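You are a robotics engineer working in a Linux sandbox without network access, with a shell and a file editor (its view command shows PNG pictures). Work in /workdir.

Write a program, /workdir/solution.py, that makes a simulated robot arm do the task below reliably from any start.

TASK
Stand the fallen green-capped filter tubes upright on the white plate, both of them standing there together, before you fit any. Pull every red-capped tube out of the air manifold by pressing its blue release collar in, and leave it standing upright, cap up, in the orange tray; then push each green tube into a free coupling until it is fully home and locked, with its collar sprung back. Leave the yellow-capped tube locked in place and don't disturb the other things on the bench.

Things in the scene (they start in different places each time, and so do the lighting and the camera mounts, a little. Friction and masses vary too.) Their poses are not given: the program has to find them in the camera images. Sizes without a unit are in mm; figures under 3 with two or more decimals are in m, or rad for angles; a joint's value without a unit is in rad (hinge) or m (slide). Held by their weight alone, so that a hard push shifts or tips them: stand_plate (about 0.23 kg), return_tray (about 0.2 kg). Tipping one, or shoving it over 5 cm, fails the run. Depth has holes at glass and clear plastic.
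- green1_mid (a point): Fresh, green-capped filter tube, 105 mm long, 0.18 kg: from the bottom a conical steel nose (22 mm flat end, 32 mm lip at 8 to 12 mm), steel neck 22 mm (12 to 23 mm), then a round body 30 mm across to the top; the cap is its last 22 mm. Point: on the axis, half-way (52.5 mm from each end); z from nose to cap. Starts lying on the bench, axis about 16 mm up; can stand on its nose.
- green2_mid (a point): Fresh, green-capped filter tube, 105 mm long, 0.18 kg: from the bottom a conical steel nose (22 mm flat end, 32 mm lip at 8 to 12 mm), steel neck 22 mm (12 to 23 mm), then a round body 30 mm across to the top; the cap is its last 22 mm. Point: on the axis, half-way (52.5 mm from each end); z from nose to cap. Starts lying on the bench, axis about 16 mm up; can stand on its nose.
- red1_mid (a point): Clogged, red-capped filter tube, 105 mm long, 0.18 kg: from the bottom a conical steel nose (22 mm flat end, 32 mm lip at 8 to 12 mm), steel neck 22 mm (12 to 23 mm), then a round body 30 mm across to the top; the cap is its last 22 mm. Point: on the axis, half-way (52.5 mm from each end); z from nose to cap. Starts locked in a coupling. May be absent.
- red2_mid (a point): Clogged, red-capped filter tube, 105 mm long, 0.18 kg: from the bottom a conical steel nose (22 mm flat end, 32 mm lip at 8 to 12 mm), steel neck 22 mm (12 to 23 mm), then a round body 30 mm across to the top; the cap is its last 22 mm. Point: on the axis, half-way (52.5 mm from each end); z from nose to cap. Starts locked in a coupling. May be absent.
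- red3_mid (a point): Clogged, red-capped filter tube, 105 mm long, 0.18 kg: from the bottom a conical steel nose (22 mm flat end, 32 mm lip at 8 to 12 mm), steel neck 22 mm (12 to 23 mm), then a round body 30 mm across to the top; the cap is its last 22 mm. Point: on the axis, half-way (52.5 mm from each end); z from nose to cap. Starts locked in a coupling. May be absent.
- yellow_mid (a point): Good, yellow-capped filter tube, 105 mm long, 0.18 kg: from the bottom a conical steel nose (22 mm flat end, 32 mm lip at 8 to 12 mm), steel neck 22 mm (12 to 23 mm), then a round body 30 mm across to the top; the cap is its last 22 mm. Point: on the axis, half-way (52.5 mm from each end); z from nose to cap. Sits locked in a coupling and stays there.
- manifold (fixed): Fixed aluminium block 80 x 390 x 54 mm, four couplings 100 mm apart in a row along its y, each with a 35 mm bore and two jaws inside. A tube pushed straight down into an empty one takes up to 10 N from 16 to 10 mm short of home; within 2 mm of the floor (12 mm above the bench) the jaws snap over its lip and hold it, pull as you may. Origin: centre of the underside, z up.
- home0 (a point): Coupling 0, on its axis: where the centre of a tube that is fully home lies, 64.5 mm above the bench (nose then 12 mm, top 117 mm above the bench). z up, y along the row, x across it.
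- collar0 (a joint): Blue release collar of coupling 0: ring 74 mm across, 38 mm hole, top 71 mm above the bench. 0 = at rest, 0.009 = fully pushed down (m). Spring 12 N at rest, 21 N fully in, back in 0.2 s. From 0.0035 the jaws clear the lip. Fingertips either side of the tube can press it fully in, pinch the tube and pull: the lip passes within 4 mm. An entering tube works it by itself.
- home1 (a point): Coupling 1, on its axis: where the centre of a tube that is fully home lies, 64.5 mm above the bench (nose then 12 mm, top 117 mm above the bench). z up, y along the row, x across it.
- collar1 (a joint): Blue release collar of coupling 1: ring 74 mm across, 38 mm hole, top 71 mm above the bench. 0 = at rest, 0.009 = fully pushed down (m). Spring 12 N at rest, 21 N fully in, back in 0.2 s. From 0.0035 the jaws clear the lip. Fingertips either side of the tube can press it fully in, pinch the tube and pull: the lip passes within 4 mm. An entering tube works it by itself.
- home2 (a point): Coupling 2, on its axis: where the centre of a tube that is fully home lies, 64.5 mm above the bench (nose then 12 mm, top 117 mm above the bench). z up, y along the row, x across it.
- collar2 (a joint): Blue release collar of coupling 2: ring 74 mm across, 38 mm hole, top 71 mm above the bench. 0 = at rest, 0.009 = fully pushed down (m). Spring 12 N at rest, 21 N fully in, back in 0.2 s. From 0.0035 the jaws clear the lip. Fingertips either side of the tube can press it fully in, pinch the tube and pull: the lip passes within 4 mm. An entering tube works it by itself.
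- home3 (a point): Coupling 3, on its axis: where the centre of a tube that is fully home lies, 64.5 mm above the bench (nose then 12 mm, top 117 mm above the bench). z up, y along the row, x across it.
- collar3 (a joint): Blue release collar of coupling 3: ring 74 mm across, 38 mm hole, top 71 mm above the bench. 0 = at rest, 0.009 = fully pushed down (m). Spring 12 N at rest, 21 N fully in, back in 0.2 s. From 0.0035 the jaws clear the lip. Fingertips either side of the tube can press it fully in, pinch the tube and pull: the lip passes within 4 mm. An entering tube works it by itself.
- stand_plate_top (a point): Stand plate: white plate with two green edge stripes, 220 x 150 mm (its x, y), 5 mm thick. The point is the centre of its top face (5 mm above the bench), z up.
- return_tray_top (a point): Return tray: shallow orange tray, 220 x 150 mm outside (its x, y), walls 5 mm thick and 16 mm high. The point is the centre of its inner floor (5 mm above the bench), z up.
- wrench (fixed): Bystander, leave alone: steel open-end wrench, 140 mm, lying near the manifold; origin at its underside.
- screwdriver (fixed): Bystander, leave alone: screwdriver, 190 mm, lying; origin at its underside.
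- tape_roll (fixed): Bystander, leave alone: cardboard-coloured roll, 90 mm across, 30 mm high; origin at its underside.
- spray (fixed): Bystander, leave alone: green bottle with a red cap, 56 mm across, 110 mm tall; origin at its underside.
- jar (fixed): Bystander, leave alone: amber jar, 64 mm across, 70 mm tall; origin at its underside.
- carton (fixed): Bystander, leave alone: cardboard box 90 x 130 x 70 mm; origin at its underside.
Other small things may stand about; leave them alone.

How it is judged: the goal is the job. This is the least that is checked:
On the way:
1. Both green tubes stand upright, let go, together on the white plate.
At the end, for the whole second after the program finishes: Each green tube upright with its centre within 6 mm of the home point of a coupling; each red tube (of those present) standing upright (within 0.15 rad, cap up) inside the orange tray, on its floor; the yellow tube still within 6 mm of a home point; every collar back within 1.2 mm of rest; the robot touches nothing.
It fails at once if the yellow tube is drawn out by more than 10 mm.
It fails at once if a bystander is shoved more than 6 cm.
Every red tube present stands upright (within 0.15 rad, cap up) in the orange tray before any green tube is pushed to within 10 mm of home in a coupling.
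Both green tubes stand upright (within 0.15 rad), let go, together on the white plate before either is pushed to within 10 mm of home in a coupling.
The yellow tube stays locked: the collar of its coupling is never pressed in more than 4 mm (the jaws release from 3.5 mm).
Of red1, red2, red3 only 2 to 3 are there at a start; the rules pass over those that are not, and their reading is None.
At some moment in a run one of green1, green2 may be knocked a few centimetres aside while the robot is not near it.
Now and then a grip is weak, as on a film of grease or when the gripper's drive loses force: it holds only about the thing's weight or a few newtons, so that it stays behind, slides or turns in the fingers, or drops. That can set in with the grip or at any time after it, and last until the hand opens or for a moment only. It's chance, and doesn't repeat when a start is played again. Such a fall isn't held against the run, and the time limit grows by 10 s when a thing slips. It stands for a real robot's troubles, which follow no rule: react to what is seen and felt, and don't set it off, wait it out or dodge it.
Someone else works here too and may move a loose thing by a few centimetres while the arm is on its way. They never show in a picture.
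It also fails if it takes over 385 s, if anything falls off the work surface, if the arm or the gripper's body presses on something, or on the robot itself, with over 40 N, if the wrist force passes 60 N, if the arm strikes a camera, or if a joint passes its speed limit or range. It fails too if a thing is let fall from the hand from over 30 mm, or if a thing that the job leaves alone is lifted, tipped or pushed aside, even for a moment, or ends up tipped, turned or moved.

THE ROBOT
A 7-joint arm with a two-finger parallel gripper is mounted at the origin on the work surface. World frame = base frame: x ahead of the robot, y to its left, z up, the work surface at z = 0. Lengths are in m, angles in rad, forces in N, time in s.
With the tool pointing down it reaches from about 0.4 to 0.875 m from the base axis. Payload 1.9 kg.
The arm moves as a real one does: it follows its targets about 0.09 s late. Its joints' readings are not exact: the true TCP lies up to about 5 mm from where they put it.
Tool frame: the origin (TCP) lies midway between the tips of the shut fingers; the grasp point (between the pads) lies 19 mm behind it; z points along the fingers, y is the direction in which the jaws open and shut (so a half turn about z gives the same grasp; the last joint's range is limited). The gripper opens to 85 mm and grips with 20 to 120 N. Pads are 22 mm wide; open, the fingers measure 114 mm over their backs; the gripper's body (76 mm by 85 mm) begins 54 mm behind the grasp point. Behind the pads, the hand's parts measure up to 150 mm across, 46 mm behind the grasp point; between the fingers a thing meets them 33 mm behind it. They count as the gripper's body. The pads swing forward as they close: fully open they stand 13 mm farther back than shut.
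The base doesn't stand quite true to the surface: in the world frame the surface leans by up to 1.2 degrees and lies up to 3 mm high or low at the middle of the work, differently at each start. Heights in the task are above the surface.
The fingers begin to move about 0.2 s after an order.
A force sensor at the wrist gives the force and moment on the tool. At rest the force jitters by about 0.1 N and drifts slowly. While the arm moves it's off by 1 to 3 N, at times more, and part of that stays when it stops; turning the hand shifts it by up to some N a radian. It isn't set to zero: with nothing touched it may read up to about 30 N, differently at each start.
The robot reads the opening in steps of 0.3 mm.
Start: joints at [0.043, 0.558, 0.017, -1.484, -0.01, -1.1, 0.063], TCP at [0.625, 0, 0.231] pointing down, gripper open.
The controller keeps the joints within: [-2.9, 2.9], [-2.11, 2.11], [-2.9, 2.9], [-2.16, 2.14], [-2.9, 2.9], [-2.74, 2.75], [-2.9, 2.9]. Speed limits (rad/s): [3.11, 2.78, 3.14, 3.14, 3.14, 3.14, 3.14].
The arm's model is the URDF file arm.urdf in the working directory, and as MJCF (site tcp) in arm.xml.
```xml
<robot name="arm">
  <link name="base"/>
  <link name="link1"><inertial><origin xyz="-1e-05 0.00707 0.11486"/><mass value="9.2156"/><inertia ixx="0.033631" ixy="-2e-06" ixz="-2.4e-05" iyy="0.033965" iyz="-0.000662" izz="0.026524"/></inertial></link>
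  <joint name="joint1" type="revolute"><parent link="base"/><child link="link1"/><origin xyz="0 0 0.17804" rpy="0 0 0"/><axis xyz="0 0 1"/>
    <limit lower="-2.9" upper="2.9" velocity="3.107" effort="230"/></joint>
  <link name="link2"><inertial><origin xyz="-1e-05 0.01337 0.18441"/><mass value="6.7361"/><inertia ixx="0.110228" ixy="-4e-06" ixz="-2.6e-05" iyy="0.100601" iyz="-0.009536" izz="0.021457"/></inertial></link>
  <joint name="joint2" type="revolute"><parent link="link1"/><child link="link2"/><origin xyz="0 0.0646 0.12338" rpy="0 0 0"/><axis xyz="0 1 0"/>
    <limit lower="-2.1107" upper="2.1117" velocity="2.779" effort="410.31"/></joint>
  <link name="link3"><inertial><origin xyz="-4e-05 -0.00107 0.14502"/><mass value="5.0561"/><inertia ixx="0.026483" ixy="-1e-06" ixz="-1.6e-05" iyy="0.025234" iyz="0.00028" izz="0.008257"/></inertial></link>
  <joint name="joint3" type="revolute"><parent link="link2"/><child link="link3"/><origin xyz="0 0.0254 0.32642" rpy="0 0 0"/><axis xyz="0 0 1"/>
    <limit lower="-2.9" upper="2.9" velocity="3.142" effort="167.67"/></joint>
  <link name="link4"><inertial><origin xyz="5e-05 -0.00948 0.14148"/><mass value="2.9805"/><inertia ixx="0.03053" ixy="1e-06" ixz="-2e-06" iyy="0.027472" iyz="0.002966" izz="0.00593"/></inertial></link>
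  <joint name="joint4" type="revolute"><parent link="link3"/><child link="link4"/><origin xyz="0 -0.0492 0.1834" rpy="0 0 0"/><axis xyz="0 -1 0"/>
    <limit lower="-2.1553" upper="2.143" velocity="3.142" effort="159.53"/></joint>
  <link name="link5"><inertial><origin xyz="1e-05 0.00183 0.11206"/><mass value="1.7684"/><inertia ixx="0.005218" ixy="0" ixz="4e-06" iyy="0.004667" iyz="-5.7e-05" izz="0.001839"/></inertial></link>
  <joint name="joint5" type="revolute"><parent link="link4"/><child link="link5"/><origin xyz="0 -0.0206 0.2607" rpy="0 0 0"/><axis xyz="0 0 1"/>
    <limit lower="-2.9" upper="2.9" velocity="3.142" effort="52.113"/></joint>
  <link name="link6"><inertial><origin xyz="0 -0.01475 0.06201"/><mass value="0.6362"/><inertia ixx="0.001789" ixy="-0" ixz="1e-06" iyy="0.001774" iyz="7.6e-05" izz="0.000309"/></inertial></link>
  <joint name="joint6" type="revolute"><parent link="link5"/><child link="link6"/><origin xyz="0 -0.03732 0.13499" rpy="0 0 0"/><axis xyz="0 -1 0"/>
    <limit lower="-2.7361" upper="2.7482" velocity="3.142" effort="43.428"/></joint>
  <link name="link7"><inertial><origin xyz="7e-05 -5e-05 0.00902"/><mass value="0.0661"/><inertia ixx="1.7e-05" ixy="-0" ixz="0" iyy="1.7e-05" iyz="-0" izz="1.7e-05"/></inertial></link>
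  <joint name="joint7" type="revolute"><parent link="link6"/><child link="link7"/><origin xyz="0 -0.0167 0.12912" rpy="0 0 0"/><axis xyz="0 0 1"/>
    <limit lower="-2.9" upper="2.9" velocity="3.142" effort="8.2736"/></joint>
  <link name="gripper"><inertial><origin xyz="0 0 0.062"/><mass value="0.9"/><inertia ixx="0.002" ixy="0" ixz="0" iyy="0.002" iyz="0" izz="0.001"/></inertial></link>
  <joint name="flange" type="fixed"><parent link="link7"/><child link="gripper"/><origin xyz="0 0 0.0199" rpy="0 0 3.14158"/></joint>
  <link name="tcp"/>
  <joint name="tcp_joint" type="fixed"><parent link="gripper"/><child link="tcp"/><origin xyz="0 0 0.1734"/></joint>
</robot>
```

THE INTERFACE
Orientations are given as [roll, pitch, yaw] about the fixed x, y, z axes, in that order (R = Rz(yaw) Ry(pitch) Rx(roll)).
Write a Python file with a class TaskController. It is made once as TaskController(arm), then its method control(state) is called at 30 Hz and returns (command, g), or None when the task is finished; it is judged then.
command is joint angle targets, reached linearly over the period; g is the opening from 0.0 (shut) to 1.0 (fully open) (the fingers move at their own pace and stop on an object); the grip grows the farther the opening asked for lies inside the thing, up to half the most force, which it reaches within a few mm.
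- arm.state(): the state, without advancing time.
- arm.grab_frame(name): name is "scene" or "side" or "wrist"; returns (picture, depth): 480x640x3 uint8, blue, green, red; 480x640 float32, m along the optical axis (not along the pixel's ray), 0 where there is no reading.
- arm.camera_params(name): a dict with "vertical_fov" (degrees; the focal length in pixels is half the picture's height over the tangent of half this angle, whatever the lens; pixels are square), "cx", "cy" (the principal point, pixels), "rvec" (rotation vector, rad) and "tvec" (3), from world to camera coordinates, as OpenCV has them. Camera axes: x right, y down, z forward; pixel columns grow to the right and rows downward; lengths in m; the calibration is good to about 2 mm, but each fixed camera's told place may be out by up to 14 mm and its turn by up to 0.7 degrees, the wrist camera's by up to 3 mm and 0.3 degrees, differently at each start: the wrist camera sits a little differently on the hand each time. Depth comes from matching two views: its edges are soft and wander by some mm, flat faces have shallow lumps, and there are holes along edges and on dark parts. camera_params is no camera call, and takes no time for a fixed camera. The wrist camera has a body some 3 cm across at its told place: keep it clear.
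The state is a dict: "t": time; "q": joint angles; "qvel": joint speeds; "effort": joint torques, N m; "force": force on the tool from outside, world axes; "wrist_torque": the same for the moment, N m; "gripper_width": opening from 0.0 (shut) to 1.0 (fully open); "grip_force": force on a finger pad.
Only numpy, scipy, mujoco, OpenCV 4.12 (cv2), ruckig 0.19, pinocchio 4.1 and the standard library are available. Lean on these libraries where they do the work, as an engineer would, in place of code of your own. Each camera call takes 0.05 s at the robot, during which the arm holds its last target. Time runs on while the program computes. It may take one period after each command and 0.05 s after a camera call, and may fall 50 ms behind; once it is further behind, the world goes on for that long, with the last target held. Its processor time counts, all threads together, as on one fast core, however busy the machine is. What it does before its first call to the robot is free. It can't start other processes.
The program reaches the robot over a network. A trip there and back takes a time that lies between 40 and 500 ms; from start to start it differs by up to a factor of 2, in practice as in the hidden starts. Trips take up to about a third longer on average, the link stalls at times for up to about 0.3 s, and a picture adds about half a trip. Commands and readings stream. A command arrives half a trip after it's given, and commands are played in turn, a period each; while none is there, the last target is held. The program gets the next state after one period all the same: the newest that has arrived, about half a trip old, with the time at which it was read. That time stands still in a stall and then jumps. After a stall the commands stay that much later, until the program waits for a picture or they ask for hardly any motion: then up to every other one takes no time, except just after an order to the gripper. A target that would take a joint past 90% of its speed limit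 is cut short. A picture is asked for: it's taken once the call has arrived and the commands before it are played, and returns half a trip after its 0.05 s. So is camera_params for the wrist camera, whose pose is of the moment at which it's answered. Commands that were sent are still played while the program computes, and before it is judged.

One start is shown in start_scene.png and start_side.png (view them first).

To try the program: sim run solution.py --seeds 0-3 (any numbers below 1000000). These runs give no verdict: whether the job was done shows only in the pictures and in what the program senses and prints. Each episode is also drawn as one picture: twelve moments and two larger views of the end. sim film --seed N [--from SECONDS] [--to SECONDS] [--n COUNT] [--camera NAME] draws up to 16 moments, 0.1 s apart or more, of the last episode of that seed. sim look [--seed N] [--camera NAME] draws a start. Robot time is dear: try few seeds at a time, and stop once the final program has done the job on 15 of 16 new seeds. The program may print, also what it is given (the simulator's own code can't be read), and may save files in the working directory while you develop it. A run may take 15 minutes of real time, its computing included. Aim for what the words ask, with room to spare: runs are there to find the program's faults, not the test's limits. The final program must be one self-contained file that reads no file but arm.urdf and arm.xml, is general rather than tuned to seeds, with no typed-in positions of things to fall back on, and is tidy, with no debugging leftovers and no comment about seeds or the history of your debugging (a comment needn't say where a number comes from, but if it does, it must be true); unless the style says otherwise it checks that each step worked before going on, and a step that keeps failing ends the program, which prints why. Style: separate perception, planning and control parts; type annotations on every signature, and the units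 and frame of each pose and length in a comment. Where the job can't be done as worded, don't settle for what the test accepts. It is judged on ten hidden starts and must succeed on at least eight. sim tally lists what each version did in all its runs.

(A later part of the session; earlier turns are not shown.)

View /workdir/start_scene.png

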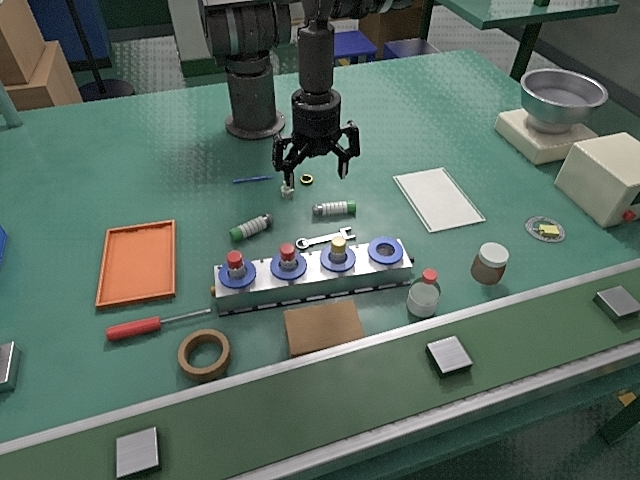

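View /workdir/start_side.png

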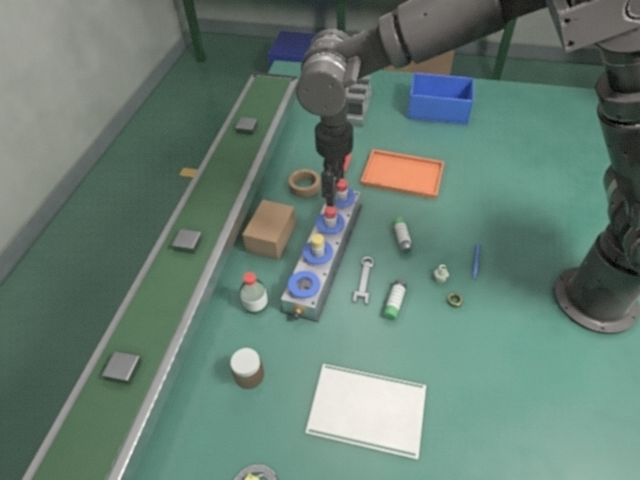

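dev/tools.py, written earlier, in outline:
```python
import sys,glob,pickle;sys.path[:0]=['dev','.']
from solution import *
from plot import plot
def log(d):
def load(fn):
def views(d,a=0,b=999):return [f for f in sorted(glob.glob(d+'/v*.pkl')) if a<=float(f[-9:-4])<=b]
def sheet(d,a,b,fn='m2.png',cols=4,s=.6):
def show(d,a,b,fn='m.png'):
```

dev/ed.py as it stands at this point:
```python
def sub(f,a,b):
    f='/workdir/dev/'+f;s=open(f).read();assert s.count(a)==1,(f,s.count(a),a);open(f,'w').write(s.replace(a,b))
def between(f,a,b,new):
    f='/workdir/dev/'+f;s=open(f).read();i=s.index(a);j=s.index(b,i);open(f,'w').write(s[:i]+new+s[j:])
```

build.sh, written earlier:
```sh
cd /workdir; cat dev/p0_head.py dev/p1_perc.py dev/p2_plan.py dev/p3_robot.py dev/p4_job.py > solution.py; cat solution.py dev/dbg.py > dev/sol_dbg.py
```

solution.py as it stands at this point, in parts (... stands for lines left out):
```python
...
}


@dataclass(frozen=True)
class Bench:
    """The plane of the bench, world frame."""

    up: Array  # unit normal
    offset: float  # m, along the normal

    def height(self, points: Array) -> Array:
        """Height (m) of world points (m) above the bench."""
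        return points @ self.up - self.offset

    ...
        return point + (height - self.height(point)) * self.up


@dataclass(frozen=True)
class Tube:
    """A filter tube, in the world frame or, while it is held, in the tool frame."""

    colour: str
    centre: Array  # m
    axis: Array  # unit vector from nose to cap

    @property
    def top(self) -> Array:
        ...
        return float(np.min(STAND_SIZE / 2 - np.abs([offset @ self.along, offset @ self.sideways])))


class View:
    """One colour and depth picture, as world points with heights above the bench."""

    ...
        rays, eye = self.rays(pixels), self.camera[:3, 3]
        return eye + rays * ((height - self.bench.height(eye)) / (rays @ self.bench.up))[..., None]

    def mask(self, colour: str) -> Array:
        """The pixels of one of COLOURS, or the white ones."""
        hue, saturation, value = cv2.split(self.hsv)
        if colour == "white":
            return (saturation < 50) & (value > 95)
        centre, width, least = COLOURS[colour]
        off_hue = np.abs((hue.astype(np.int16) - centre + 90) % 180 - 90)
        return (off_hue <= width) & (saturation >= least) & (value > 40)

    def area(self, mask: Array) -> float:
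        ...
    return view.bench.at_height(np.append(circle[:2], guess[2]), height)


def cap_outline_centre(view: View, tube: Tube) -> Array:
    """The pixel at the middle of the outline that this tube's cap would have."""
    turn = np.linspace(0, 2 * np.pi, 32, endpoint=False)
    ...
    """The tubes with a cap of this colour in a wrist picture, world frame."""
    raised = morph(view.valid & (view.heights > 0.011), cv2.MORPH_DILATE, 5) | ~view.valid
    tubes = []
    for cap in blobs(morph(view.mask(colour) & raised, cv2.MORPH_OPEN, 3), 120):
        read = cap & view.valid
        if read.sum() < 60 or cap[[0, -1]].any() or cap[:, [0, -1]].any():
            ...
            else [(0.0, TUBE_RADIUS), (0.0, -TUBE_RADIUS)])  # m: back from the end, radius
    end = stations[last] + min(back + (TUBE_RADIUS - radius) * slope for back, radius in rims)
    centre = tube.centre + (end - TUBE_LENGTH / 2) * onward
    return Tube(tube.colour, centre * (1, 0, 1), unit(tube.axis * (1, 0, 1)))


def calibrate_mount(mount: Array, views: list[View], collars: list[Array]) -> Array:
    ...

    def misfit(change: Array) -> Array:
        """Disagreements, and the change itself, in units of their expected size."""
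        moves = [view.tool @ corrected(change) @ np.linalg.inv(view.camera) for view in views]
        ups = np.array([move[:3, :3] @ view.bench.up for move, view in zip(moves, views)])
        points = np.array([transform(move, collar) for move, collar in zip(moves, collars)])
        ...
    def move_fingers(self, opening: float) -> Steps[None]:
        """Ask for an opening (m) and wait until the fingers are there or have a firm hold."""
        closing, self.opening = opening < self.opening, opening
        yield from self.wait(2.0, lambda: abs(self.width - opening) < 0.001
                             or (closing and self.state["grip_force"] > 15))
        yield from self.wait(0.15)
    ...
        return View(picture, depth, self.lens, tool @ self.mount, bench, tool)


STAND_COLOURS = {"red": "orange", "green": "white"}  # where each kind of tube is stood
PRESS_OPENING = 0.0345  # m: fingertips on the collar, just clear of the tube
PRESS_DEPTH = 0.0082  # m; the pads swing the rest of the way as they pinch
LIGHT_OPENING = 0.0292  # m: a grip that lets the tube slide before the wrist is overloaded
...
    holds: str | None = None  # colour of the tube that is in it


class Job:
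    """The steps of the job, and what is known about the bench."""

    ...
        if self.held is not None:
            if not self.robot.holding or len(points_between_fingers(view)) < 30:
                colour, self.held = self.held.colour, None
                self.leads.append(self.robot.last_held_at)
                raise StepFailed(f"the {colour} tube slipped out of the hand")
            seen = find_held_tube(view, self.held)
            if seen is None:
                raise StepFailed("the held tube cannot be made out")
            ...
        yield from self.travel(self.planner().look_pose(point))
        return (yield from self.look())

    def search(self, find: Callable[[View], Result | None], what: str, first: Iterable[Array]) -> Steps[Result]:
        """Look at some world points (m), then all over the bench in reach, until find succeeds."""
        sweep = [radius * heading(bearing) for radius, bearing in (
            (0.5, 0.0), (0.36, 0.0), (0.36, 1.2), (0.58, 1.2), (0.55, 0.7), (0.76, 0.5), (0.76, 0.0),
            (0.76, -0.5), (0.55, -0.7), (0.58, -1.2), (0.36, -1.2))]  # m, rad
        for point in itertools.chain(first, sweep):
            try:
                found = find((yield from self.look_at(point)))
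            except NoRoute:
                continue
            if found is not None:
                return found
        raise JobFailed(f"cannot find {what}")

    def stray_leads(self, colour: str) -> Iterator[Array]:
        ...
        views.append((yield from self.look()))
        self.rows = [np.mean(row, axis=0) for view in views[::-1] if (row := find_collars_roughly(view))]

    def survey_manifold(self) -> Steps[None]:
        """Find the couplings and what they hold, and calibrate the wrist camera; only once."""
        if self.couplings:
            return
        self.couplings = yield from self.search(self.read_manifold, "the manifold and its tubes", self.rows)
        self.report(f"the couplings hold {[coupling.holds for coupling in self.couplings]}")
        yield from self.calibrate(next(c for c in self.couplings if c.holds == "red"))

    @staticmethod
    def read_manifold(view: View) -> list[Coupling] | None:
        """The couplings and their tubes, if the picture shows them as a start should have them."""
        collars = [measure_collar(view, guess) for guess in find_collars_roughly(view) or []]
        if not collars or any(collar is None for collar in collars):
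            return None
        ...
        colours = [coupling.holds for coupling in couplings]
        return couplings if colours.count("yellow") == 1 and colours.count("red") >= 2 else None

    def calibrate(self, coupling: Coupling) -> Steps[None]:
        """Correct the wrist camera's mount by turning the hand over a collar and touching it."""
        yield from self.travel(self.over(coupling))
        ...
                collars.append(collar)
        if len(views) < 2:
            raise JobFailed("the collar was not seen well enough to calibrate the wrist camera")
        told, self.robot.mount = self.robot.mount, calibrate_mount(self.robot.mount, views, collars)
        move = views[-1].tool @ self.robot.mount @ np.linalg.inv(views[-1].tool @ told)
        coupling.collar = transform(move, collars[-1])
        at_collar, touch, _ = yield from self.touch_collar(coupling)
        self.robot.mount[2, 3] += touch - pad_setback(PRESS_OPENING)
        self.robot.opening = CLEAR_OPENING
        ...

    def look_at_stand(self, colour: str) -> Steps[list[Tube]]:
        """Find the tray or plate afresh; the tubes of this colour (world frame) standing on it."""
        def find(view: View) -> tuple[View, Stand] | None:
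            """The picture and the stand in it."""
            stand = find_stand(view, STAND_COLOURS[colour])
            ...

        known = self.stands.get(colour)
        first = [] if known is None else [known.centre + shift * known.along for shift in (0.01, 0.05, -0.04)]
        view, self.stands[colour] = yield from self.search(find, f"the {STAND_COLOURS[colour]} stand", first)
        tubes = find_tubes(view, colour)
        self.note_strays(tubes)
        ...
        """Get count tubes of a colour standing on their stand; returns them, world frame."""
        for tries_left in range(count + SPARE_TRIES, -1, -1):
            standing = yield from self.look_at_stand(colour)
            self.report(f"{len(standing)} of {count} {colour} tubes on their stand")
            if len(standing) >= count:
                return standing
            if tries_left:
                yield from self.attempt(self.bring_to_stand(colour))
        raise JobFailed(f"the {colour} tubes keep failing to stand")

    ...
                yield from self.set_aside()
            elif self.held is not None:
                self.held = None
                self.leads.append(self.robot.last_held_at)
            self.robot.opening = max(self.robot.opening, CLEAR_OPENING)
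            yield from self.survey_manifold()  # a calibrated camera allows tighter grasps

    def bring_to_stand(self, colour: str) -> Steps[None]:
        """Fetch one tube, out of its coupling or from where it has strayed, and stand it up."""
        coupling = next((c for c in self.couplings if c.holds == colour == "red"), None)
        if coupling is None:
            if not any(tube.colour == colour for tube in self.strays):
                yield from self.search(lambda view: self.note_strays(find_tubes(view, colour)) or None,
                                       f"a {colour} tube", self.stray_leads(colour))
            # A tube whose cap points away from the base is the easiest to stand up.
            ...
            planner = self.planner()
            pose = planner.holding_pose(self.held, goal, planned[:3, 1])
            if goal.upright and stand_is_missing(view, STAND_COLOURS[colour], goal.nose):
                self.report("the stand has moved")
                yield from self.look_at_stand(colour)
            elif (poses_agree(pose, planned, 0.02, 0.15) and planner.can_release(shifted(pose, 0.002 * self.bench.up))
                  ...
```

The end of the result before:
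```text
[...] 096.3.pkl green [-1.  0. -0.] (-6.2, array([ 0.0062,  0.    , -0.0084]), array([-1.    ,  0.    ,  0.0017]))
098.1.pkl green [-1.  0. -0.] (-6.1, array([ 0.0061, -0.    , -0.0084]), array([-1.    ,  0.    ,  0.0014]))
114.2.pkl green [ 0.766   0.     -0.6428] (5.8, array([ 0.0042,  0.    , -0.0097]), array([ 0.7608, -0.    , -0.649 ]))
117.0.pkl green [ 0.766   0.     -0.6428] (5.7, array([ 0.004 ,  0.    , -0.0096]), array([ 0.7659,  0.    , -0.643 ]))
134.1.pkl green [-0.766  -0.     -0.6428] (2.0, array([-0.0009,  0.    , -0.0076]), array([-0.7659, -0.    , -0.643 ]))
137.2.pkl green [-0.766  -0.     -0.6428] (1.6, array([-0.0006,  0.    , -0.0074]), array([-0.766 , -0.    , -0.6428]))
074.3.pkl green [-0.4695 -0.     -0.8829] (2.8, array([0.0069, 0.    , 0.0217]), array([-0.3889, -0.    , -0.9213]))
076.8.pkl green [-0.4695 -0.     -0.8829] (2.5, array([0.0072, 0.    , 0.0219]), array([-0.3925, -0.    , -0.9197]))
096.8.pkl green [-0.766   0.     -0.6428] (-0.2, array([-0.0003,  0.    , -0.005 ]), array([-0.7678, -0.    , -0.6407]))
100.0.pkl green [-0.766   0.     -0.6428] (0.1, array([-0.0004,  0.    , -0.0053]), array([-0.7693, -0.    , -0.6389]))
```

```bash
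cd /workdir; cat > dev/caps.py <<'E'
from tools import *
from multiprocessing import Pool
def job(f):
    r=pickle.load(open(f,'rb'))
    if r['held'] or r['tool'][2,2]>-.99:return []
    v=load(f);out=[]
    loc=transform(np.linalg.inv(v.tool),v.points)
    T=[t for c in('red','green','yellow') for t in find_tubes(v,c)]
    for b in blobs(v.smooth&(v.heights>.106)&(v.heights<.122)&(loc[...,2]>.015),200):
        p=np.median(v.points[b],0);a=v.area(b)
        if p[0]>.75 or abs(p[1])>.5 or not .0005<a<.0011 or b[[0,1,2,-1]].any() or b[:,[0,1,2,-1]].any():continue
        e=morph(b,cv2.MORPH_ERODE,5);h=v.hsv[e]
        t=[t for t in T if np.linalg.norm(t.top-p)<.015]
        out.append((f,np.median(h[:,0]),np.percentile(h[:,1],10),np.median(h[:,2]),t[0].colour if t else None,np.argwhere(b).mean(0).round(),round(a*1e6)))
    return out
R=sum(Pool(4).map(job,glob.glob(sys.argv[1]+'/v*.pkl')),[])
for c in('red','green','yellow'):
    A=np.array([r[1:4] for r in R if r[4]==c]);print(c,len(A),np.percentile(A,[0,5,50,95,100],axis=0).T)
for r in R:
    if r[4] is None:print(r)
E
OPENBLAS_NUM_THREADS=1 python3 dev/caps.py 'data/r*'
```

```text
red 101 [[  0.    0.    0.  179.  179. ]
 [ 66.6  98.  135.  146.  151. ]
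 [164.  182.  206.  237.  251. ]]
green 45 [[ 63.   64.   65.   66.8  68. ]
 [ 50.   72.2  95.  107.  107. ]
 [ 94.  109.8 147.  191.2 194. ]]
yellow 29 [[ 22.    22.    26.    27.6   28.  ]
 [ 56.    62.16 109.   119.2  120.  ]
 [188.   196.8  216.   239.   240.  ]]
```

```bash
cd /workdir; python3 - <<'E'
import sys;sys.path.insert(0,'dev')
from ed import *
H='p0_head.py';P='p1_perc.py';L='p2_plan.py';J='p4_job.py';R='p3_robot.py'
sub(P,'''    def mask(self, colour: str) -> Array:
        """The pixels of one of COLOURS, or the white ones."""''','''    def mask(self, colour: str, pale: bool = False) -> Array:
        """The pixels of one of COLOURS, or the white ones; pale: also where glare washes it out."""''')
sub(P,'(saturation >= least) & (value > 40)','(saturation >= (28 if pale else least)) & (value > 40)')
sub(P,'''    for cap in blobs(morph(view.mask(colour) & raised, cv2.MORPH_OPEN, 3), 120):''','''    coloured = (view.mask(colour) & raised) | (view.mask(colour, pale=True) & (view.heights > 0.1) & view.valid)
    for cap in blobs(morph(coloured, cv2.MORPH_OPEN, 3), 120):''')
sub(P,'''    return Tube(tube.colour, centre * (1, 0, 1), unit(tube.axis * (1, 0, 1)))
''','''    if np.linalg.norm(centre - (0, 0, -0.015)) > TUBE_LENGTH / 2 + 0.015:
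        return None
    return Tube(tube.colour, centre * (1, 0, 1), unit(tube.axis * (1, 0, 1)))
''')
sub(P,'''def cap_outline_centre(''','''def find_couplings(view: View) -> list[Coupling] | None:
    """The four couplings and their tubes, if the picture shows every one of them clearly."""
    couplings = []
    for guess in find_collars_roughly(view) or []:
        collar = measure_collar(view, guess)
        if collar is None:
            return None
        top = view.bench.at_height(collar, HOME_TOP_HEIGHT)
        if np.any(np.abs(view.project(top) / view.depth.shape[::-1] - 0.5) > 0.48):
            return None
        cap = view.valid & (np.linalg.norm(view.points - top, axis=2) < 0.012)
        holds = None
        if view.area(cap) > 0.0001:  # m^2
            counts = {colour: np.sum(cap & view.mask(colour, pale=True)) for colour in ("red", "yellow")}
            holds = max(counts, key=counts.get)
            if counts[holds] < 0.3 * cap.sum():
                return None
        couplings.append(Coupling(collar, holds))
    colours = [coupling.holds for coupling in couplings]
    return couplings if colours.count("yellow") == 1 and "red" in colours else None


def cap_outline_centre(''')
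between(J,'@dataclass\nclass Coupling','class Job:','')
sub(P,'class View:','''@dataclass
class Coupling:
    """One coupling of the manifold."""

    collar: Array  # m, world: centre of the collar's top face
    holds: str | None = None  # colour of the tube that is in it


class View:''')
between(J,'    def survey_manifold(','    def calibrate(','''    def survey_manifold(self) -> Steps[None]:
        """Find the couplings and what they hold, and calibrate the wrist camera; only once."""
        if self.couplings:
            return
        view, self.couplings = yield from self.search(find_couplings, "the manifold", self.rows)
        self.report(f"the couplings hold {[coupling.holds for coupling in self.couplings]}")
        seen = [coupling.collar for coupling in self.couplings]
        yield from self.calibrate(next(c for c in self.couplings if c.holds == "red"))
        for coupling, collar in zip(self.couplings, seen):
            coupling.collar = transform(view.correction(self.robot.mount), collar)

''')
between(J,'        told, self.robot.mount =','        at_collar, touch, _ =','''        self.robot.mount = calibrate_mount(self.robot.mount, views, collars)
        coupling.collar = transform(views[-1].correction(self.robot.mount), collars[-1])
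''')
sub(P,'''    def mask(self''','''    def correction(self, mount: Array) -> Array:
        """The pose that corrects this wrist view's world points for a new mount (tool frame)."""
        return self.tool @ mount @ np.linalg.inv(self.camera)

    def mask(self''')
sub(P,'view.tool @ corrected(change) @ np.linalg.inv(view.camera)','view.correction(corrected(change))')
between(J,'    def search(','        sweep = [','''    def search(self, find: Callable[[View], Result | None], what: str,
               first: Iterable[Array]) -> Steps[tuple[View, Result]]:
        """Look at some world points (m), then all over the bench in reach, until find gives a result."""
''')
between(J,'                found = find((yield','        raise JobFailed(f"cannot find','''                view = yield from self.look_at(point)
            except NoRoute:
                continue
            if found := find(view):
                return view, found
''')
between(J,'        def find(view: View) -> tuple[View, Stand]','        known = ','')
sub(J,'''yield from self.search(find, f"the {STAND_COLOURS[colour]} stand", first)''','''yield from self.search(
            lambda view: find_stand(view, STAND_COLOURS[colour]), f"the {STAND_NAMES[colour]}", first)''')
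sub(J,'self.note_strays(find_tubes(view, colour)) or None','self.note_strays(find_tubes(view, colour))')
sub(J,'''STAND_COLOURS = {"red": "orange", "green": "white"}  # where each kind of tube is stood
''','''STAND_NAMES = {"red": "tray", "green": "plate"}  # where each kind of tube is stood
STAND_COLOURS = {"red": "orange", "green": "white"}
''')
sub(J,'{colour} tubes on their stand")','{colour} tubes stand on the {STAND_NAMES[colour]}")')
sub(J,'self.report("the stand has moved")','self.report(f"the {STAND_NAMES[colour]} has moved")')
sub(J,'self.bring_to_stand(colour))','self.bring_to_stand(colour, count - len(standing)))')
between(J,'    def bring_to_stand(','            if not any(tube.colour','''    def bring_to_stand(self, colour: str, wanted: int) -> Steps[None]:
        """Fetch one of the tubes still wanted on a stand, strays first, and stand it there."""
        clogged = [c for c in self.couplings if c.holds == colour == "red"]
        if len(clogged) >= wanted:
            coupling = clogged[0]
        else:
''')
sub(J,'''                self.leads.append(self.robot.last_held_at)
                raise''','''                self.leads.append(self.robot.last_held_at)
                self.map.update(view)
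                raise''')
sub(R,'''        yield from self.wait(2.0, lambda''','''        yield from self.wait(0.4)
        yield from self.wait(1.6, lambda''')
E
sh dev/build.sh; OPENBLAS_NUM_THREADS=1 python3 dev/caps.py 'data/r*'; python3 -c "
from dev.tools import *
for f in glob.glob('data/r*/v*.pkl'):
    t=pickle.load(open(f,'rb'))['tag']
    if 'survey_manifold/search' in t:print([c.holds for c in find_couplings(load(f))])
"; awk 'length>110' solution.py | wc -l; wc -l solution.py; sed -n '/^# CONTROL/,$p' solution.py
```

```text
red 101 [[  0.    0.    0.  179.  179. ]
 [ 66.6  98.  135.  146.  151. ]
 [164.  182.  206.  237.  251. ]]
green 45 [[ 63.   64.   65.   66.8  68. ]
 [ 50.   72.2  95.  107.  107. ]
 [ 94.  109.8 147.  191.2 194. ]]
yellow 29 [[ 22.    22.    26.    27.6   28.  ]
 [ 56.    62.16 109.   119.2  120.  ]
 [188.   196.8  216.   239.   240.  ]]
['red', 'red', 'yellow', 'red']
['red', None, 'yellow', 'red']
['red', 'red', 'red', 'yellow']
[None, 'red', 'red', 'yellow']
['yellow', 'red', 'red', 'red']
['yellow', 'red', None, 'red']
[None, 'red', 'red', 'yellow']
[None, 'yellow', 'red', 'red']
['yellow', 'red', 'red', 'red']
['yellow', None, 'red', 'red']
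13
1607 solution.py
# CONTROL
# ======================================================================================

FAST, CARRYING, CAREFUL = 0.40, 0.25, 0.07  # TCP speeds, m/s

# While the hand is in contact, a joint that reverses sticks until its target has moved this far (rad).
JOINT_SLACK = np.array([0.0, 0.0070, 0.0, 0.0105, 0.0, 0.0055, 0.0])
WRIST = [4, 5]  # the joints that give way to a sideways force


class Robot:
    """Basic actions of arm, gripper and cameras."""

    def __init__(self, arm: Any, kinematics: Kinematics) -> None:
        self.arm, self.kinematics = arm, kinematics
        self.state: dict[str, Any] = arm.state()
        self.joints = np.array(self.state["q"])  # rad, as last commanded
        self.opening = FULL_OPENING  # m, as last commanded
        self.last_held_at = np.zeros(3)  # m, world: the TCP when a tube was last in the grip
        self.round_trips: list[float] = []  # s, of the network, as timed at each picture
        self.lens = arm.camera_params("wrist")
        self.mount = np.linalg.inv(self.sensed_pose) @ self.camera_pose(self.lens)  # tool frame

    @staticmethod
    def camera_pose(lens: dict[str, Any]) -> Array:
        """A camera's world pose from its parameters."""
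        pose = np.eye(4)
        pose[:3, :3] = Rotation.from_rotvec(np.ravel(lens["rvec"])).as_matrix()
        pose[:3, 3] = np.ravel(lens["tvec"])
        return np.linalg.inv(pose)

    @property
    def pose(self) -> Array:
        """The tool's world pose as last commanded."""
        return self.kinematics.tool_pose(self.joints)

    @property
    def sensed_pose(self) -> Array:
        """The tool's world pose in the newest state."""
        return self.kinematics.tool_pose(np.array(self.state["q"]))

    @property
    def width(self) -> float:
        """The opening (m) in the newest state."""
        return self.state["gripper_width"] * FULL_OPENING

    @property
    def holding(self) -> bool:
        """Whether the fingers were told to grip and have stopped on something as thick as a tube."""
        return self.opening < GRIP_WIDTH and self.width > GRIP_OPENING + 0.002

    @property
    def delay(self) -> float:
        """The time (s) from a command to the state that shows its effect."""
        return 1.15 * float(np.clip(np.median(self.round_trips), 0.15, 0.5)) + 0.12

    def send(self, joints: Array) -> Steps[None]:
        """Command joint angles (rad) for one period."""
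        self.joints = joints
        yield joints, self.opening / FULL_OPENING
        if self.holding:
            self.last_held_at = self.sensed_pose[:3, 3]

    def wait(self, seconds: float, until: Callable[[], bool] = lambda: False) -> Steps[bool]:
        """Hold still for a time (s), or until a condition is met; whether it was."""
        for _ in range(round(seconds / PERIOD)):
            if until():
                return True
            yield from self.send(self.joints)
        return until()

    def settle(self) -> Steps[None]:
        """Wait until the state shows the arm at rest at its target."""
        yield from self.wait(self.delay)
        yield from self.wait(0.5, lambda: np.abs(self.state["qvel"]).max() < 0.01)

    def feel(self) -> Steps[Array]:
        """The force (N, world axes, not zeroed) once the arm is at rest."""
        yield from self.settle()
        samples = []
        for _ in range(4):
            yield from self.send(self.joints)
            samples.append(self.state["force"])
        return np.mean(samples, axis=0)

    def follow(self, path: Array, speed: float) -> Steps[None]:
        """Play a joint path (rad) at up to a TCP speed (m/s)."""
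        for joints in self.kinematics.time_path(path, speed):
            yield from self.send(joints)

    def move_straight(self, pose: Array, speed: float) -> Steps[None]:
        """Take the tool along a line to a world pose, at up to speed (m/s)."""
        path = self.kinematics.line(self.joints, pose)
        if path is None:
            raise StepFailed("a straight move is out of reach")
        yield from self.follow(path, speed)

    def push(self, start: Array, direction: Array, legs: list[tuple[float, float]], limit: float,
             zero: Array, reversing: bool = False) -> Steps[float | None]:
        """Feel along a line from a world pose, the wrist giving way sideways, until something resists.

        direction: unit vector, world. legs: pairs of a distance from start (m) and the overshoot
        (m) that the network's delay may cause on the way there, which sets the speed. limit: the
        resistance (N) to stop at. zero: the force reading (N, world) with nothing touched.
        reversing: the hand is in contact and came the opposite way.
        Returns the distance (m) at which the limit was met, or None if it was not.
        """
        joints = self.joints
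        travel = float((self.pose[:3, 3] - start[:3, 3]) @ direction)
        jacobian = self.kinematics.jacobian(joints)
        slack = reversing * JOINT_SLACK * np.sign(np.linalg.pinv(jacobian * (JOINT_SLACK > 0))[:, :3] @ direction)
        give, stamp, began = np.zeros(7), None, self.state["t"]
        for distance, overshoot in [*legs, (legs[-1][0], 0.0)]:
            lingering = 0.0 if overshoot else self.delay  # s, for the last readings to come in
            while travel < distance or lingering > 0:
                force = self.state["force"] - zero
                reached = float((self.sensed_pose[:3, 3] - start[:3, 3]) @ direction)
                if -force @ direction > limit:
                    return reached
                if self.state["t"] != stamp:  # stand still while the link stalls
                    stamp = self.state["t"]
                    travel = min(distance, travel + overshoot / self.delay * PERIOD)
                    lingering -= PERIOD
                    sideways = across(force, direction)
                    sideways *= max(0.0, 1 - 2.5 / (np.linalg.norm(sideways) + 1e-9))
                    give[WRIST] += 0.0012 / self.delay * PERIOD * (sideways @ jacobian[:3, WRIST])
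                    give = give.clip(-0.02, 0.02)
                joints = self.kinematics.solve(shifted(start, travel * direction), joints * (1, 1, 0, 1, 1, 1, 1))
                if joints is None:
                    raise StepFailed("a feeling move is out of reach")
                share = min((self.state["t"] - began) / 0.3, np.interp(reached, (0.008, 0.022), (1, 0)))
                yield from self.send(joints + give + share * slack)
        return None

    def move_fingers(self, opening: float) -> Steps[None]:
        """Ask for an opening (m) and wait until the fingers are there or have a firm hold."""
        closing, self.opening = opening < self.opening, opening
        yield from self.wait(0.4)
        yield from self.wait(1.6, lambda: abs(self.width - opening) < 0.001
                             or (closing and self.state["grip_force"] > 15))
        yield from self.wait(0.15)

    def fixed_view(self, name: str, bench: Bench) -> View:
        """A picture from a fixed camera."""
        lens = self.arm.camera_params(name)
        return View(*self.arm.grab_frame(name), lens, self.camera_pose(lens), bench)

    def wrist_view(self, bench: Bench) -> Steps[View]:
        """A picture from the wrist camera, taken at rest."""
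        yield from self.wait(0.2)
        asked = self.state["t"]
        picture, depth = self.arm.grab_frame("wrist")
        self.state = self.arm.state()
        self.round_trips.append((self.state["t"] - asked - 0.05) / 1.5)
        tool = self.sensed_pose
        return View(picture, depth, self.lens, tool @ self.mount, bench, tool)


STAND_NAMES = {"red": "tray", "green": "plate"}  # where each kind of tube is stood
STAND_COLOURS = {"red": "orange", "green": "white"}
PRESS_OPENING = 0.0345  # m: fingertips on the collar, just clear of the tube
PRESS_DEPTH = 0.0082  # m; the pads swing the rest of the way as they pinch
LIGHT_OPENING = 0.0292  # m: a grip that lets the tube slide before the wrist is overloaded
SPARE_TRIES = 5  # for each stage of the job


class Job:
    """The steps of the job, and what is known about the bench."""

    def __init__(self, robot: Robot) -> None:
        self.robot, self.kinematics = robot, robot.kinematics
        self.bench = Bench(np.array([0.0, 0.0, 1.0]), 0.0)
        self.map = HeightMap()
        self.rows: list[Array] = []  # m, world: the middle of the manifold, by each camera that saw it
        self.couplings: list[Coupling] = []
        self.stands: dict[str, Stand] = {}  # by the colour of their tubes
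        self.held: Tube | None = None  # tool frame
        self.strays: list[Tube] = []  # world frame: stray tubes that have been seen
        self.leads: list[Array] = []  # m, world: where a tube was last seen or held

    def run(self) -> Steps[None]:
        """The whole job."""
        try:
            yield from self.survey_bench()
            yield from self.fill_stand("green", 2)
            yield from self.survey_manifold()
            reds = sum(coupling.holds == "red" for coupling in self.couplings)
            yield from self.fill_stand("red", reds)
            yield from self.fit_greens()
            yield from self.fill_stand("red", reds)
            self.report("done: red tubes in the tray, green tubes locked")
        except (JobFailed, StepFailed) as reason:
            self.report(f"giving up: {reason}")

    def report(self, message: str) -> None:
        """Print a line of progress."""
        print(f"{self.robot.state['t']:5.1f} s  {message}")

    # ---- Looking and moving

    def planner(self, without: Tube | None = None) -> Planner:
        """A planner for the bench as last seen, less one tube (world frame) if given."""
        heights = self.map if without is None else self.map.without(without, self.bench)
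        return Planner(self.kinematics, heights, self.bench, self.robot.mount[:3, 3])

    def look(self) -> Steps[View]:
        """Take a wrist picture; update the bench, the map and the pose of a held tube."""
        view = yield from self.robot.wrist_view(self.bench)
        self.bench = view.bench
        if self.held is not None:
            if not self.robot.holding or len(points_between_fingers(view)) < 30:
                colour, self.held = self.held.colour, None
                self.leads.append(self.robot.last_held_at)
                self.map.update(view)
                raise StepFailed(f"the {colour} tube slipped out of the hand")
            seen = find_held_tube(view, self.held)
            if seen is None:
                raise StepFailed("the held tube cannot be made out")
            self.held = seen
        self.map.update(view, self.held)
        return view

    def travel(self, pose: Array, via: Array | None = None) -> Steps[None]:
        """Go to a world pose by a free route, past the world pose via if given."""
        planner, start = self.planner(), self.robot.pose
        if self.held is not None and (headroom := planner.headroom(self.held.carried_by(start))) < 0.008:
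            yield from self.robot.move_straight(shifted(start, (0.015 - headroom) * self.bench.up), CAREFUL / 2)
        path = planner.route(self.robot.joints, pose, self.held, via)
        yield from self.robot.follow(path, FAST if self.held is None else CARRYING)

    def look_at(self, point: Array) -> Steps[View]:
        """Look down on a world point (m) and what is round it."""
        if self.held is None:
            self.robot.opening = FULL_OPENING
        yield from self.travel(self.planner().look_pose(point))
        return (yield from self.look())

    def search(self, find: Callable[[View], Result | None], what: str,
               first: Iterable[Array]) -> Steps[tuple[View, Result]]:
        """Look at some world points (m), then all over the bench in reach, until find gives a result."""
        sweep = [radius * heading(bearing) for radius, bearing in (
            (0.5, 0.0), (0.36, 0.0), (0.36, 1.2), (0.58, 1.2), (0.55, 0.7), (0.76, 0.5), (0.76, 0.0),
            (0.76, -0.5), (0.55, -0.7), (0.58, -1.2), (0.36, -1.2))]  # m, rad
        for point in itertools.chain(first, sweep):
            try:
                view = yield from self.look_at(point)
            except NoRoute:
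                continue
            if found := find(view):
                return view, found
        raise JobFailed(f"cannot find {what}")

    def stray_leads(self, colour: str) -> Iterator[Array]:
        """World points (m) where a stray tube may be: by the fixed cameras, then as last known."""
        leads, self.leads, tried = self.leads[::-1], [], []
        views = (self.robot.fixed_view(name, self.bench) for name in ("side", "scene"))
        middle = np.mean([stand.centre for stand in self.stands.values()], axis=0)
        spotted = (spot for view in views
                   for spot in sorted(spot_fallen_caps(view, colour), key=lambda p: np.linalg.norm(p - middle)))
        for point in itertools.chain(spotted, leads):
            if all(np.linalg.norm((point - other)[:2]) > 0.05 for other in tried):
                tried.append(point)
                yield point

    def survey_bench(self) -> Steps[None]:
        """Map the bench, and find the manifold, the plate and the tray roughly."""
        views = [self.robot.fixed_view(name, self.bench) for name in ("scene", "side")]
        for view in views:
            self.map.update(view)
            for colour, stand_colour in STAND_COLOURS.items():
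                if (stand := find_stand(view, stand_colour)) is not None:
                    self.stands[colour] = stand
        self.bench = views[-1].bench
        views.append((yield from self.look()))
        self.rows = [np.mean(row, axis=0) for view in views[::-1] if (row := find_collars_roughly(view))]

    def survey_manifold(self) -> Steps[None]:
        """Find the couplings and what they hold, and calibrate the wrist camera; only once."""
        if self.couplings:
            return
        view, self.couplings = yield from self.search(find_couplings, "the manifold", self.rows)
        self.report(f"the couplings hold {[coupling.holds for coupling in self.couplings]}")
        seen = [coupling.collar for coupling in self.couplings]
        yield from self.calibrate(next(c for c in self.couplings if c.holds == "red"))
< truncated lines 306-383 >
...ht(tube.nose) < 0.0025  # the bottle's red cap is higher
        return not self.is_on_stand(tube) and (on_a_stand or on_the_bench)

    # ---- Stages

    def fill_stand(self, colour: str, count: int) -> Steps[list[Tube]]:
        """Get count tubes of a colour standing on their stand; returns them, world frame."""
        for tries_left in range(count + SPARE_TRIES, -1, -1):
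            standing = yield from self.look_at_stand(colour)
            self.report(f"{len(standing)} of {count} {colour} tubes stand on the {STAND_NAMES[colour]}")
            if len(standing) >= count:
                return standing
            if tries_left:
                yield from self.attempt(self.bring_to_stand(colour, count - len(standing)))
        raise JobFailed(f"the {colour} tubes keep failing to stand")

    def fit_greens(self) -> Steps[None]:
        """Take the green tubes from the plate and lock them in free couplings."""
        for _ in range(2 + SPARE_TRIES):
            left = 2 - sum(coupling.holds == "green" for coupling in self.couplings)
            standing = yield from self.fill_stand("green", left)
            coupling = min((c for c in self.couplings if c.holds is None),
                           key=lambda c: np.linalg.norm(c.collar - standing[0].centre))
            yield from self.attempt(self.insert(standing[0], coupling))
            yield from self.attempt(self.seat(coupling))
            if left == 1 and coupling.holds == "green":
                return
        raise JobFailed("the green tubes keep failing to lock")

    def attempt(self, step: Steps[None]) -> Steps[None]:
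        """Try a step; if it fails, say why and get the hand empty and clear."""
        try:
            yield from step
        except StepFailed as reason:
            self.strays = []
            self.report(f"trouble: {reason}")
            if self.held is not None and self.robot.holding:
                yield from self.set_aside()
            elif self.held is not None:
                self.held = None
                self.leads.append(self.robot.last_held_at)
            self.robot.opening = max(self.robot.opening, CLEAR_OPENING)
            yield from self.survey_manifold()  # a calibrated camera allows tighter grasps

    def bring_to_stand(self, colour: str, wanted: int) -> Steps[None]:
        """Fetch one of the tubes still wanted on a stand, strays first, and stand it there."""
        clogged = [c for c in self.couplings if c.holds == colour == "red"]
        if len(clogged) >= wanted:
            coupling = clogged[0]
        else:
            if not any(tube.colour == colour for tube in self.strays):
                yield from self.search(lambda view: self.note_strays(find_tubes(view, colour)),
                                       f"a {colour} tube", self.stray_leads(colour))
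            # A tube whose cap points away from the base is the easiest to stand up.
            tube = max((tube for tube in self.strays if tube.colour == colour), key=lambda t: t.axis @ t.centre)
            self.strays = [other for other in self.strays if other is not tube]
            coupling = self.coupling_of(tube)
            if coupling is None:
                yield from self.pick_up(tube)
                yield from self.put_down()
                return
        yield from self.pull_out(coupling, colour)
        yield from self.put_down(self.beside(coupling, self.robot.pose))

    # ---- Steps

    def pull_out(self, coupling: Coupling, colour: str) -> Steps[None]:
        """Draw a tube out of a coupling, with the collar pressed in if the tube is locked."""
        robot = self.robot
        tube = yield from self.look_at_coupling(coupling, colour)
        if tube is None:
            coupling.holds = None
            self.leads.append(coupling.collar)
            raise StepFailed(f"the {colour} tube is no longer in its coupling")
        up = self.bench.up
        proud = self.bench.height(tube.top) - HOME_TOP_HEIGHT  # m
        locked = proud < 0.005
        try:
            if locked:
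                start, zero = yield from self.press_collar(coupling)
            else:
                start = self.planner().pointing_down(coupling.collar, HOME_TOP_HEIGHT + proud - TOP_GRIP_DEPTH)
                robot.opening = CLEAR_OPENING
                yield from robot.move_straight(start, CAREFUL)
                zero = yield from robot.feel()
            yield from robot.move_fingers(LIGHT_OPENING)
            clear = 0.055 - proud  # m, until the lip is through the collar
            if (yield from robot.push(start, up, [(0.009, 0.002), (clear, 0.004)], 14.0, zero, locked)) is not None:
                raise StepFailed(f"the {colour} tube does not come free")
            robot.opening = GRIP_OPENING
            yield from robot.move_straight(shifted(start, (clear + 0.03) * up), CAREFUL)
            if not robot.holding:
                raise StepFailed(f"the {colour} tube stayed behind")
        except StepFailed:
            yield from self.let_go()
            raise
        coupling.holds = None
        self.map.mark(tube, COLLAR_RADIUS, COLLAR_HEIGHT)
        self.held = tube.seen_from(start)
        yield from self.look()

    def touch_collar(self, coupling: Coupling) -> Steps[tuple[Array, float, Array]]:
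        """Bring the fingertips down either side of a tube until they meet its collar.

        Returns the tool's world pose at the collar as seen, how much lower (m) the collar was
        felt, and the force reading (N, world) with nothing touched.
        """
        robot, up = self.robot, self.bench.up
        at_collar = make_pose(coupling.collar, -up, heading(0.0))
        robot.opening = 0.05
        yield from robot.move_straight(shifted(at_collar, 0.006 * up), 1.5 * CAREFUL)
        robot.opening = PRESS_OPENING
        zero = yield from robot.feel()
        touch = yield from robot.push(at_collar, -up, [(0.008, 0.003)], 6.0, zero)
        if touch is None:
            raise StepFailed("the collar was not felt")
        return at_collar, touch, zero

    def press_collar(self, coupling: Coupling) -> Steps[tuple[Array, Array]]:
        """Press a collar in; returns the tool's world pose then, and the free force reading (N)."""
        at_collar, touch, zero = yield from self.touch_collar(coupling)
        robot, down = self.robot, at_collar[:3, 2]
        aim = touch + PRESS_DEPTH + 0.0015  # m; the arm yields to the spring
        for _ in range(4):
            yield from robot.push(at_collar, down, [(aim, 0.003)], 24.0, zero)
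            depth = (robot.sensed_pose[:3, 3] - at_collar[:3, 3]) @ down - touch
            if depth > PRESS_DEPTH - 0.0003 or (zero - robot.state["force"]) @ down > 24.0:
                break
            aim += PRESS_DEPTH - depth
        if depth < 0.006:
            raise StepFailed("the collar does not go in")
        return shifted(at_collar, (touch + depth) * down), zero

    def pick_up(self, tube: Tube) -> Steps[None]:
        """Take hold of a standing or fallen tube (world frame) and lift it."""
        robot, grasp = self.robot, None
        for _ in range(4):
            planned, grasp = grasp, self.planner(without=tube).grasp(tube, bool(self.couplings))
            if grasp is None:
                self.leads.append(tube.centre)
                raise StepFailed(f"no room to grasp the {tube.colour} tube")
            if planned is not None and poses_agree(planned.pose, grasp.pose, 0.015, 0.2):
                break
            robot.opening = grasp.opening
            yield from self.travel(grasp.before)
            seen = find_tube_again((yield from self.look()), tube)
            if seen is None:
                self.leads.append(tube.centre)
                raise StepFailed(f"the {tube.colour} tube is no longer where it was")
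            tube = seen
        else:
            raise StepFailed(f"the {tube.colour} tube does not lie still")
        if robot.opening != grasp.opening:
            yield from robot.move_fingers(grasp.opening)
        yield from robot.move_straight(shifted(grasp.pose, -0.045 * grasp.pose[:3, 2]), CAREFUL)
        yield from robot.move_straight(grasp.pose, CAREFUL)
        yield from robot.wait(0.2)
        yield from robot.move_fingers(GRIP_OPENING)
        self.held, robot.last_held_at = tube.seen_from(grasp.pose), tube.centre
        self.map = self.map.without(tube, self.bench)
        yield from robot.move_straight(shifted(grasp.pose, HOVER * self.bench.up), CAREFUL)
        yield from self.look()

    def put_down(self, via: Array | None = None) -> Steps[None]:
        """Stand the held tube on its stand or, failing that, lay it where it is easy to take again.

        via: a world pose of the tool to swing by on the way.
        """
        colour = self.held.colour
        for _ in range(4):
            planner, stand = self.planner(), self.stands[colour]
            place = (planner.standing_place(self.held, stand, self.robot.joints)
                     or planner.lying_place(self.held))
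            if place is None:
                raise StepFailed(f"no place for the {colour} tube")
            goal, planned = place
            yield from self.travel(shifted(planned, HOVER * self.bench.up), via)
            via, floor = None, self.bench.height(goal.centre)
            view = yield from self.look()
            goal = Tube(colour, self.bench.at_height(goal.centre, floor), self.bench.up if goal.upright else goal.axis)
            planner = self.planner()
            pose = planner.holding_pose(self.held, goal, planned[:3, 1])
            if goal.upright and stand_is_missing(view, STAND_COLOURS[colour], goal.nose):
                self.report(f"the {STAND_NAMES[colour]} has moved")
                yield from self.look_at_stand(colour)
            elif (poses_agree(pose, planned, 0.02, 0.15) and planner.can_release(shifted(pose, 0.002 * self.bench.up))
                  and planner.room_at(goal.centre, STAND_HEIGHT) > 0.028):
                break
        else:
            raise StepFailed(f"the {colour} tube keeps shifting in the hand")
        spare = self.bench.height(pose[:3, 3]) - 0.03  # m, should the tube have slid up
        yield from self.lower(pose, [(0.005, 0.0015), (max(0.005, spare), 0.003)], 4.0)
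        yield from self.let_go()
        self.map.mark(goal, LIP_RADIUS, self.bench.height(goal.top) + (0.0 if goal.upright else TUBE_RADIUS))
        if not goal.upright:
            self.strays.append(goal)

    def lower(self, pose: Array, legs: list[tuple[float, float]], limit: float) -> Steps[None]:
        """Lower the held tube, lightly gripped, to a world pose of the tool and feel on from there.

        legs (m) and limit (N) are as for Robot.push.
        """
        robot, up = self.robot, self.bench.up
        robot.opening = LIGHT_OPENING
        yield from robot.move_straight(shifted(pose, 0.03 * up), CAREFUL)
        zero = yield from robot.feel()
        yield from robot.push(pose, -up, [(-0.005, 0.006), *legs], limit, zero)

    def let_go(self) -> Steps[None]:
        """Open the fingers and back off along them."""
        yield from self.robot.move_fingers(CLEAR_OPENING)
        self.held = None
        pose = self.robot.pose
        yield from self.robot.move_straight(shifted(pose, -0.075 * pose[:3, 2]), 1.5 * CAREFUL)

    def set_aside(self) -> Steps[None]:
        """Feel the way down to whatever is under the held tube and leave it there."""
        robot = self.robot
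        robot.opening = LIGHT_OPENING
        zero, start = (yield from robot.feel()), robot.pose
        drop = self.bench.height(start[:3, 3]) - 0.012  # m
        yield from robot.push(start, -self.bench.up, [(drop, 0.0035)], 4.0, zero)
        self.leads.append(start[:3, 3])
        yield from self.let_go()

    def insert(self, tube: Tube, coupling: Coupling) -> Steps[None]:
        """Take a standing green tube (world frame) and push it into a free coupling."""
        yield from self.pick_up(tube)
        planned = None
        for _ in range(4):
            up = self.bench.up
            if self.held.axis[2] > -np.cos(0.25):
                yield from self.put_down()
                raise StepFailed("the green tube had turned in the hand")
            entering = Tube("green", coupling.collar + up * TUBE_LENGTH / 2, up)
            pose = self.planner().holding_pose(self.held, entering, heading(-np.pi / 2))
            if planned is not None and poses_agree(pose, planned, 0.012, 0.08):
                break
            hover = shifted(pose, HOVER * up)
            yield from self.travel(hover, self.beside(coupling, hover) if planned is None else None)
            collar = measure_collar((yield from self.look()), coupling.collar)
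            coupling.collar, planned = (coupling.collar if collar is None else collar), pose
        else:
            raise StepFailed("the green tube keeps shifting in the hand")
        home = COLLAR_HEIGHT + TUBE_LENGTH - HOME_TOP_HEIGHT  # m, from entering
        yield from self.lower(pose, [(home - 0.006, 0.005), (home + 0.008, 0.0015)], 18.0)
        yield from self.let_go()

    def seat(self, coupling: Coupling) -> Steps[None]:
        """Check that a green tube is home and the collar back; press on the cap if it is not."""
        robot = self.robot
        for presses_left in (2, 1, 0):
            tube = yield from self.look_at_coupling(coupling, "green")
            if tube is None:
                self.leads.append(coupling.collar)
                return
            proud = self.bench.height(tube.top) - HOME_TOP_HEIGHT
            sunk = COLLAR_HEIGHT - self.bench.height(coupling.collar)
            self.report(f"green tube {proud * 1000:.1f} mm short of home, collar {sunk * 1000:.1f} mm in")
            if proud < 0.0015 and sunk < 0.001:
                coupling.holds = "green"
                return
            if presses_left:
                up = self.bench.up
                on_cap = make_pose(tube.top, -up, heading(0.0))
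                yield from robot.move_straight(shifted(on_cap, 0.025 * up), CAREFUL)
                yield from robot.move_fingers(0.008)
                yield from robot.move_straight(shifted(on_cap, 0.004 * up), CAREFUL)
                zero = yield from robot.feel()
                yield from robot.push(on_cap, -up, [(proud - 0.002, 0.003), (proud + 0.006, 0.0012)], 20.0, zero)
                yield from robot.move_straight(shifted(on_cap, 0.02 * up), CAREFUL)
        raise StepFailed("the green tube does not go home")


class TaskController:
    """Runs the job, one command at each call."""

    def __init__(self, arm: Any) -> None:
        self.robot = Robot(arm, Kinematics())
        self.steps = Job(self.robot).run()

    def control(self, state: dict[str, Any]) -> Command | None:
        """The next joint targets (rad) and opening (0 to 1), or None when the job is over."""
        self.robot.state = state
        return next(self.steps, None)
```

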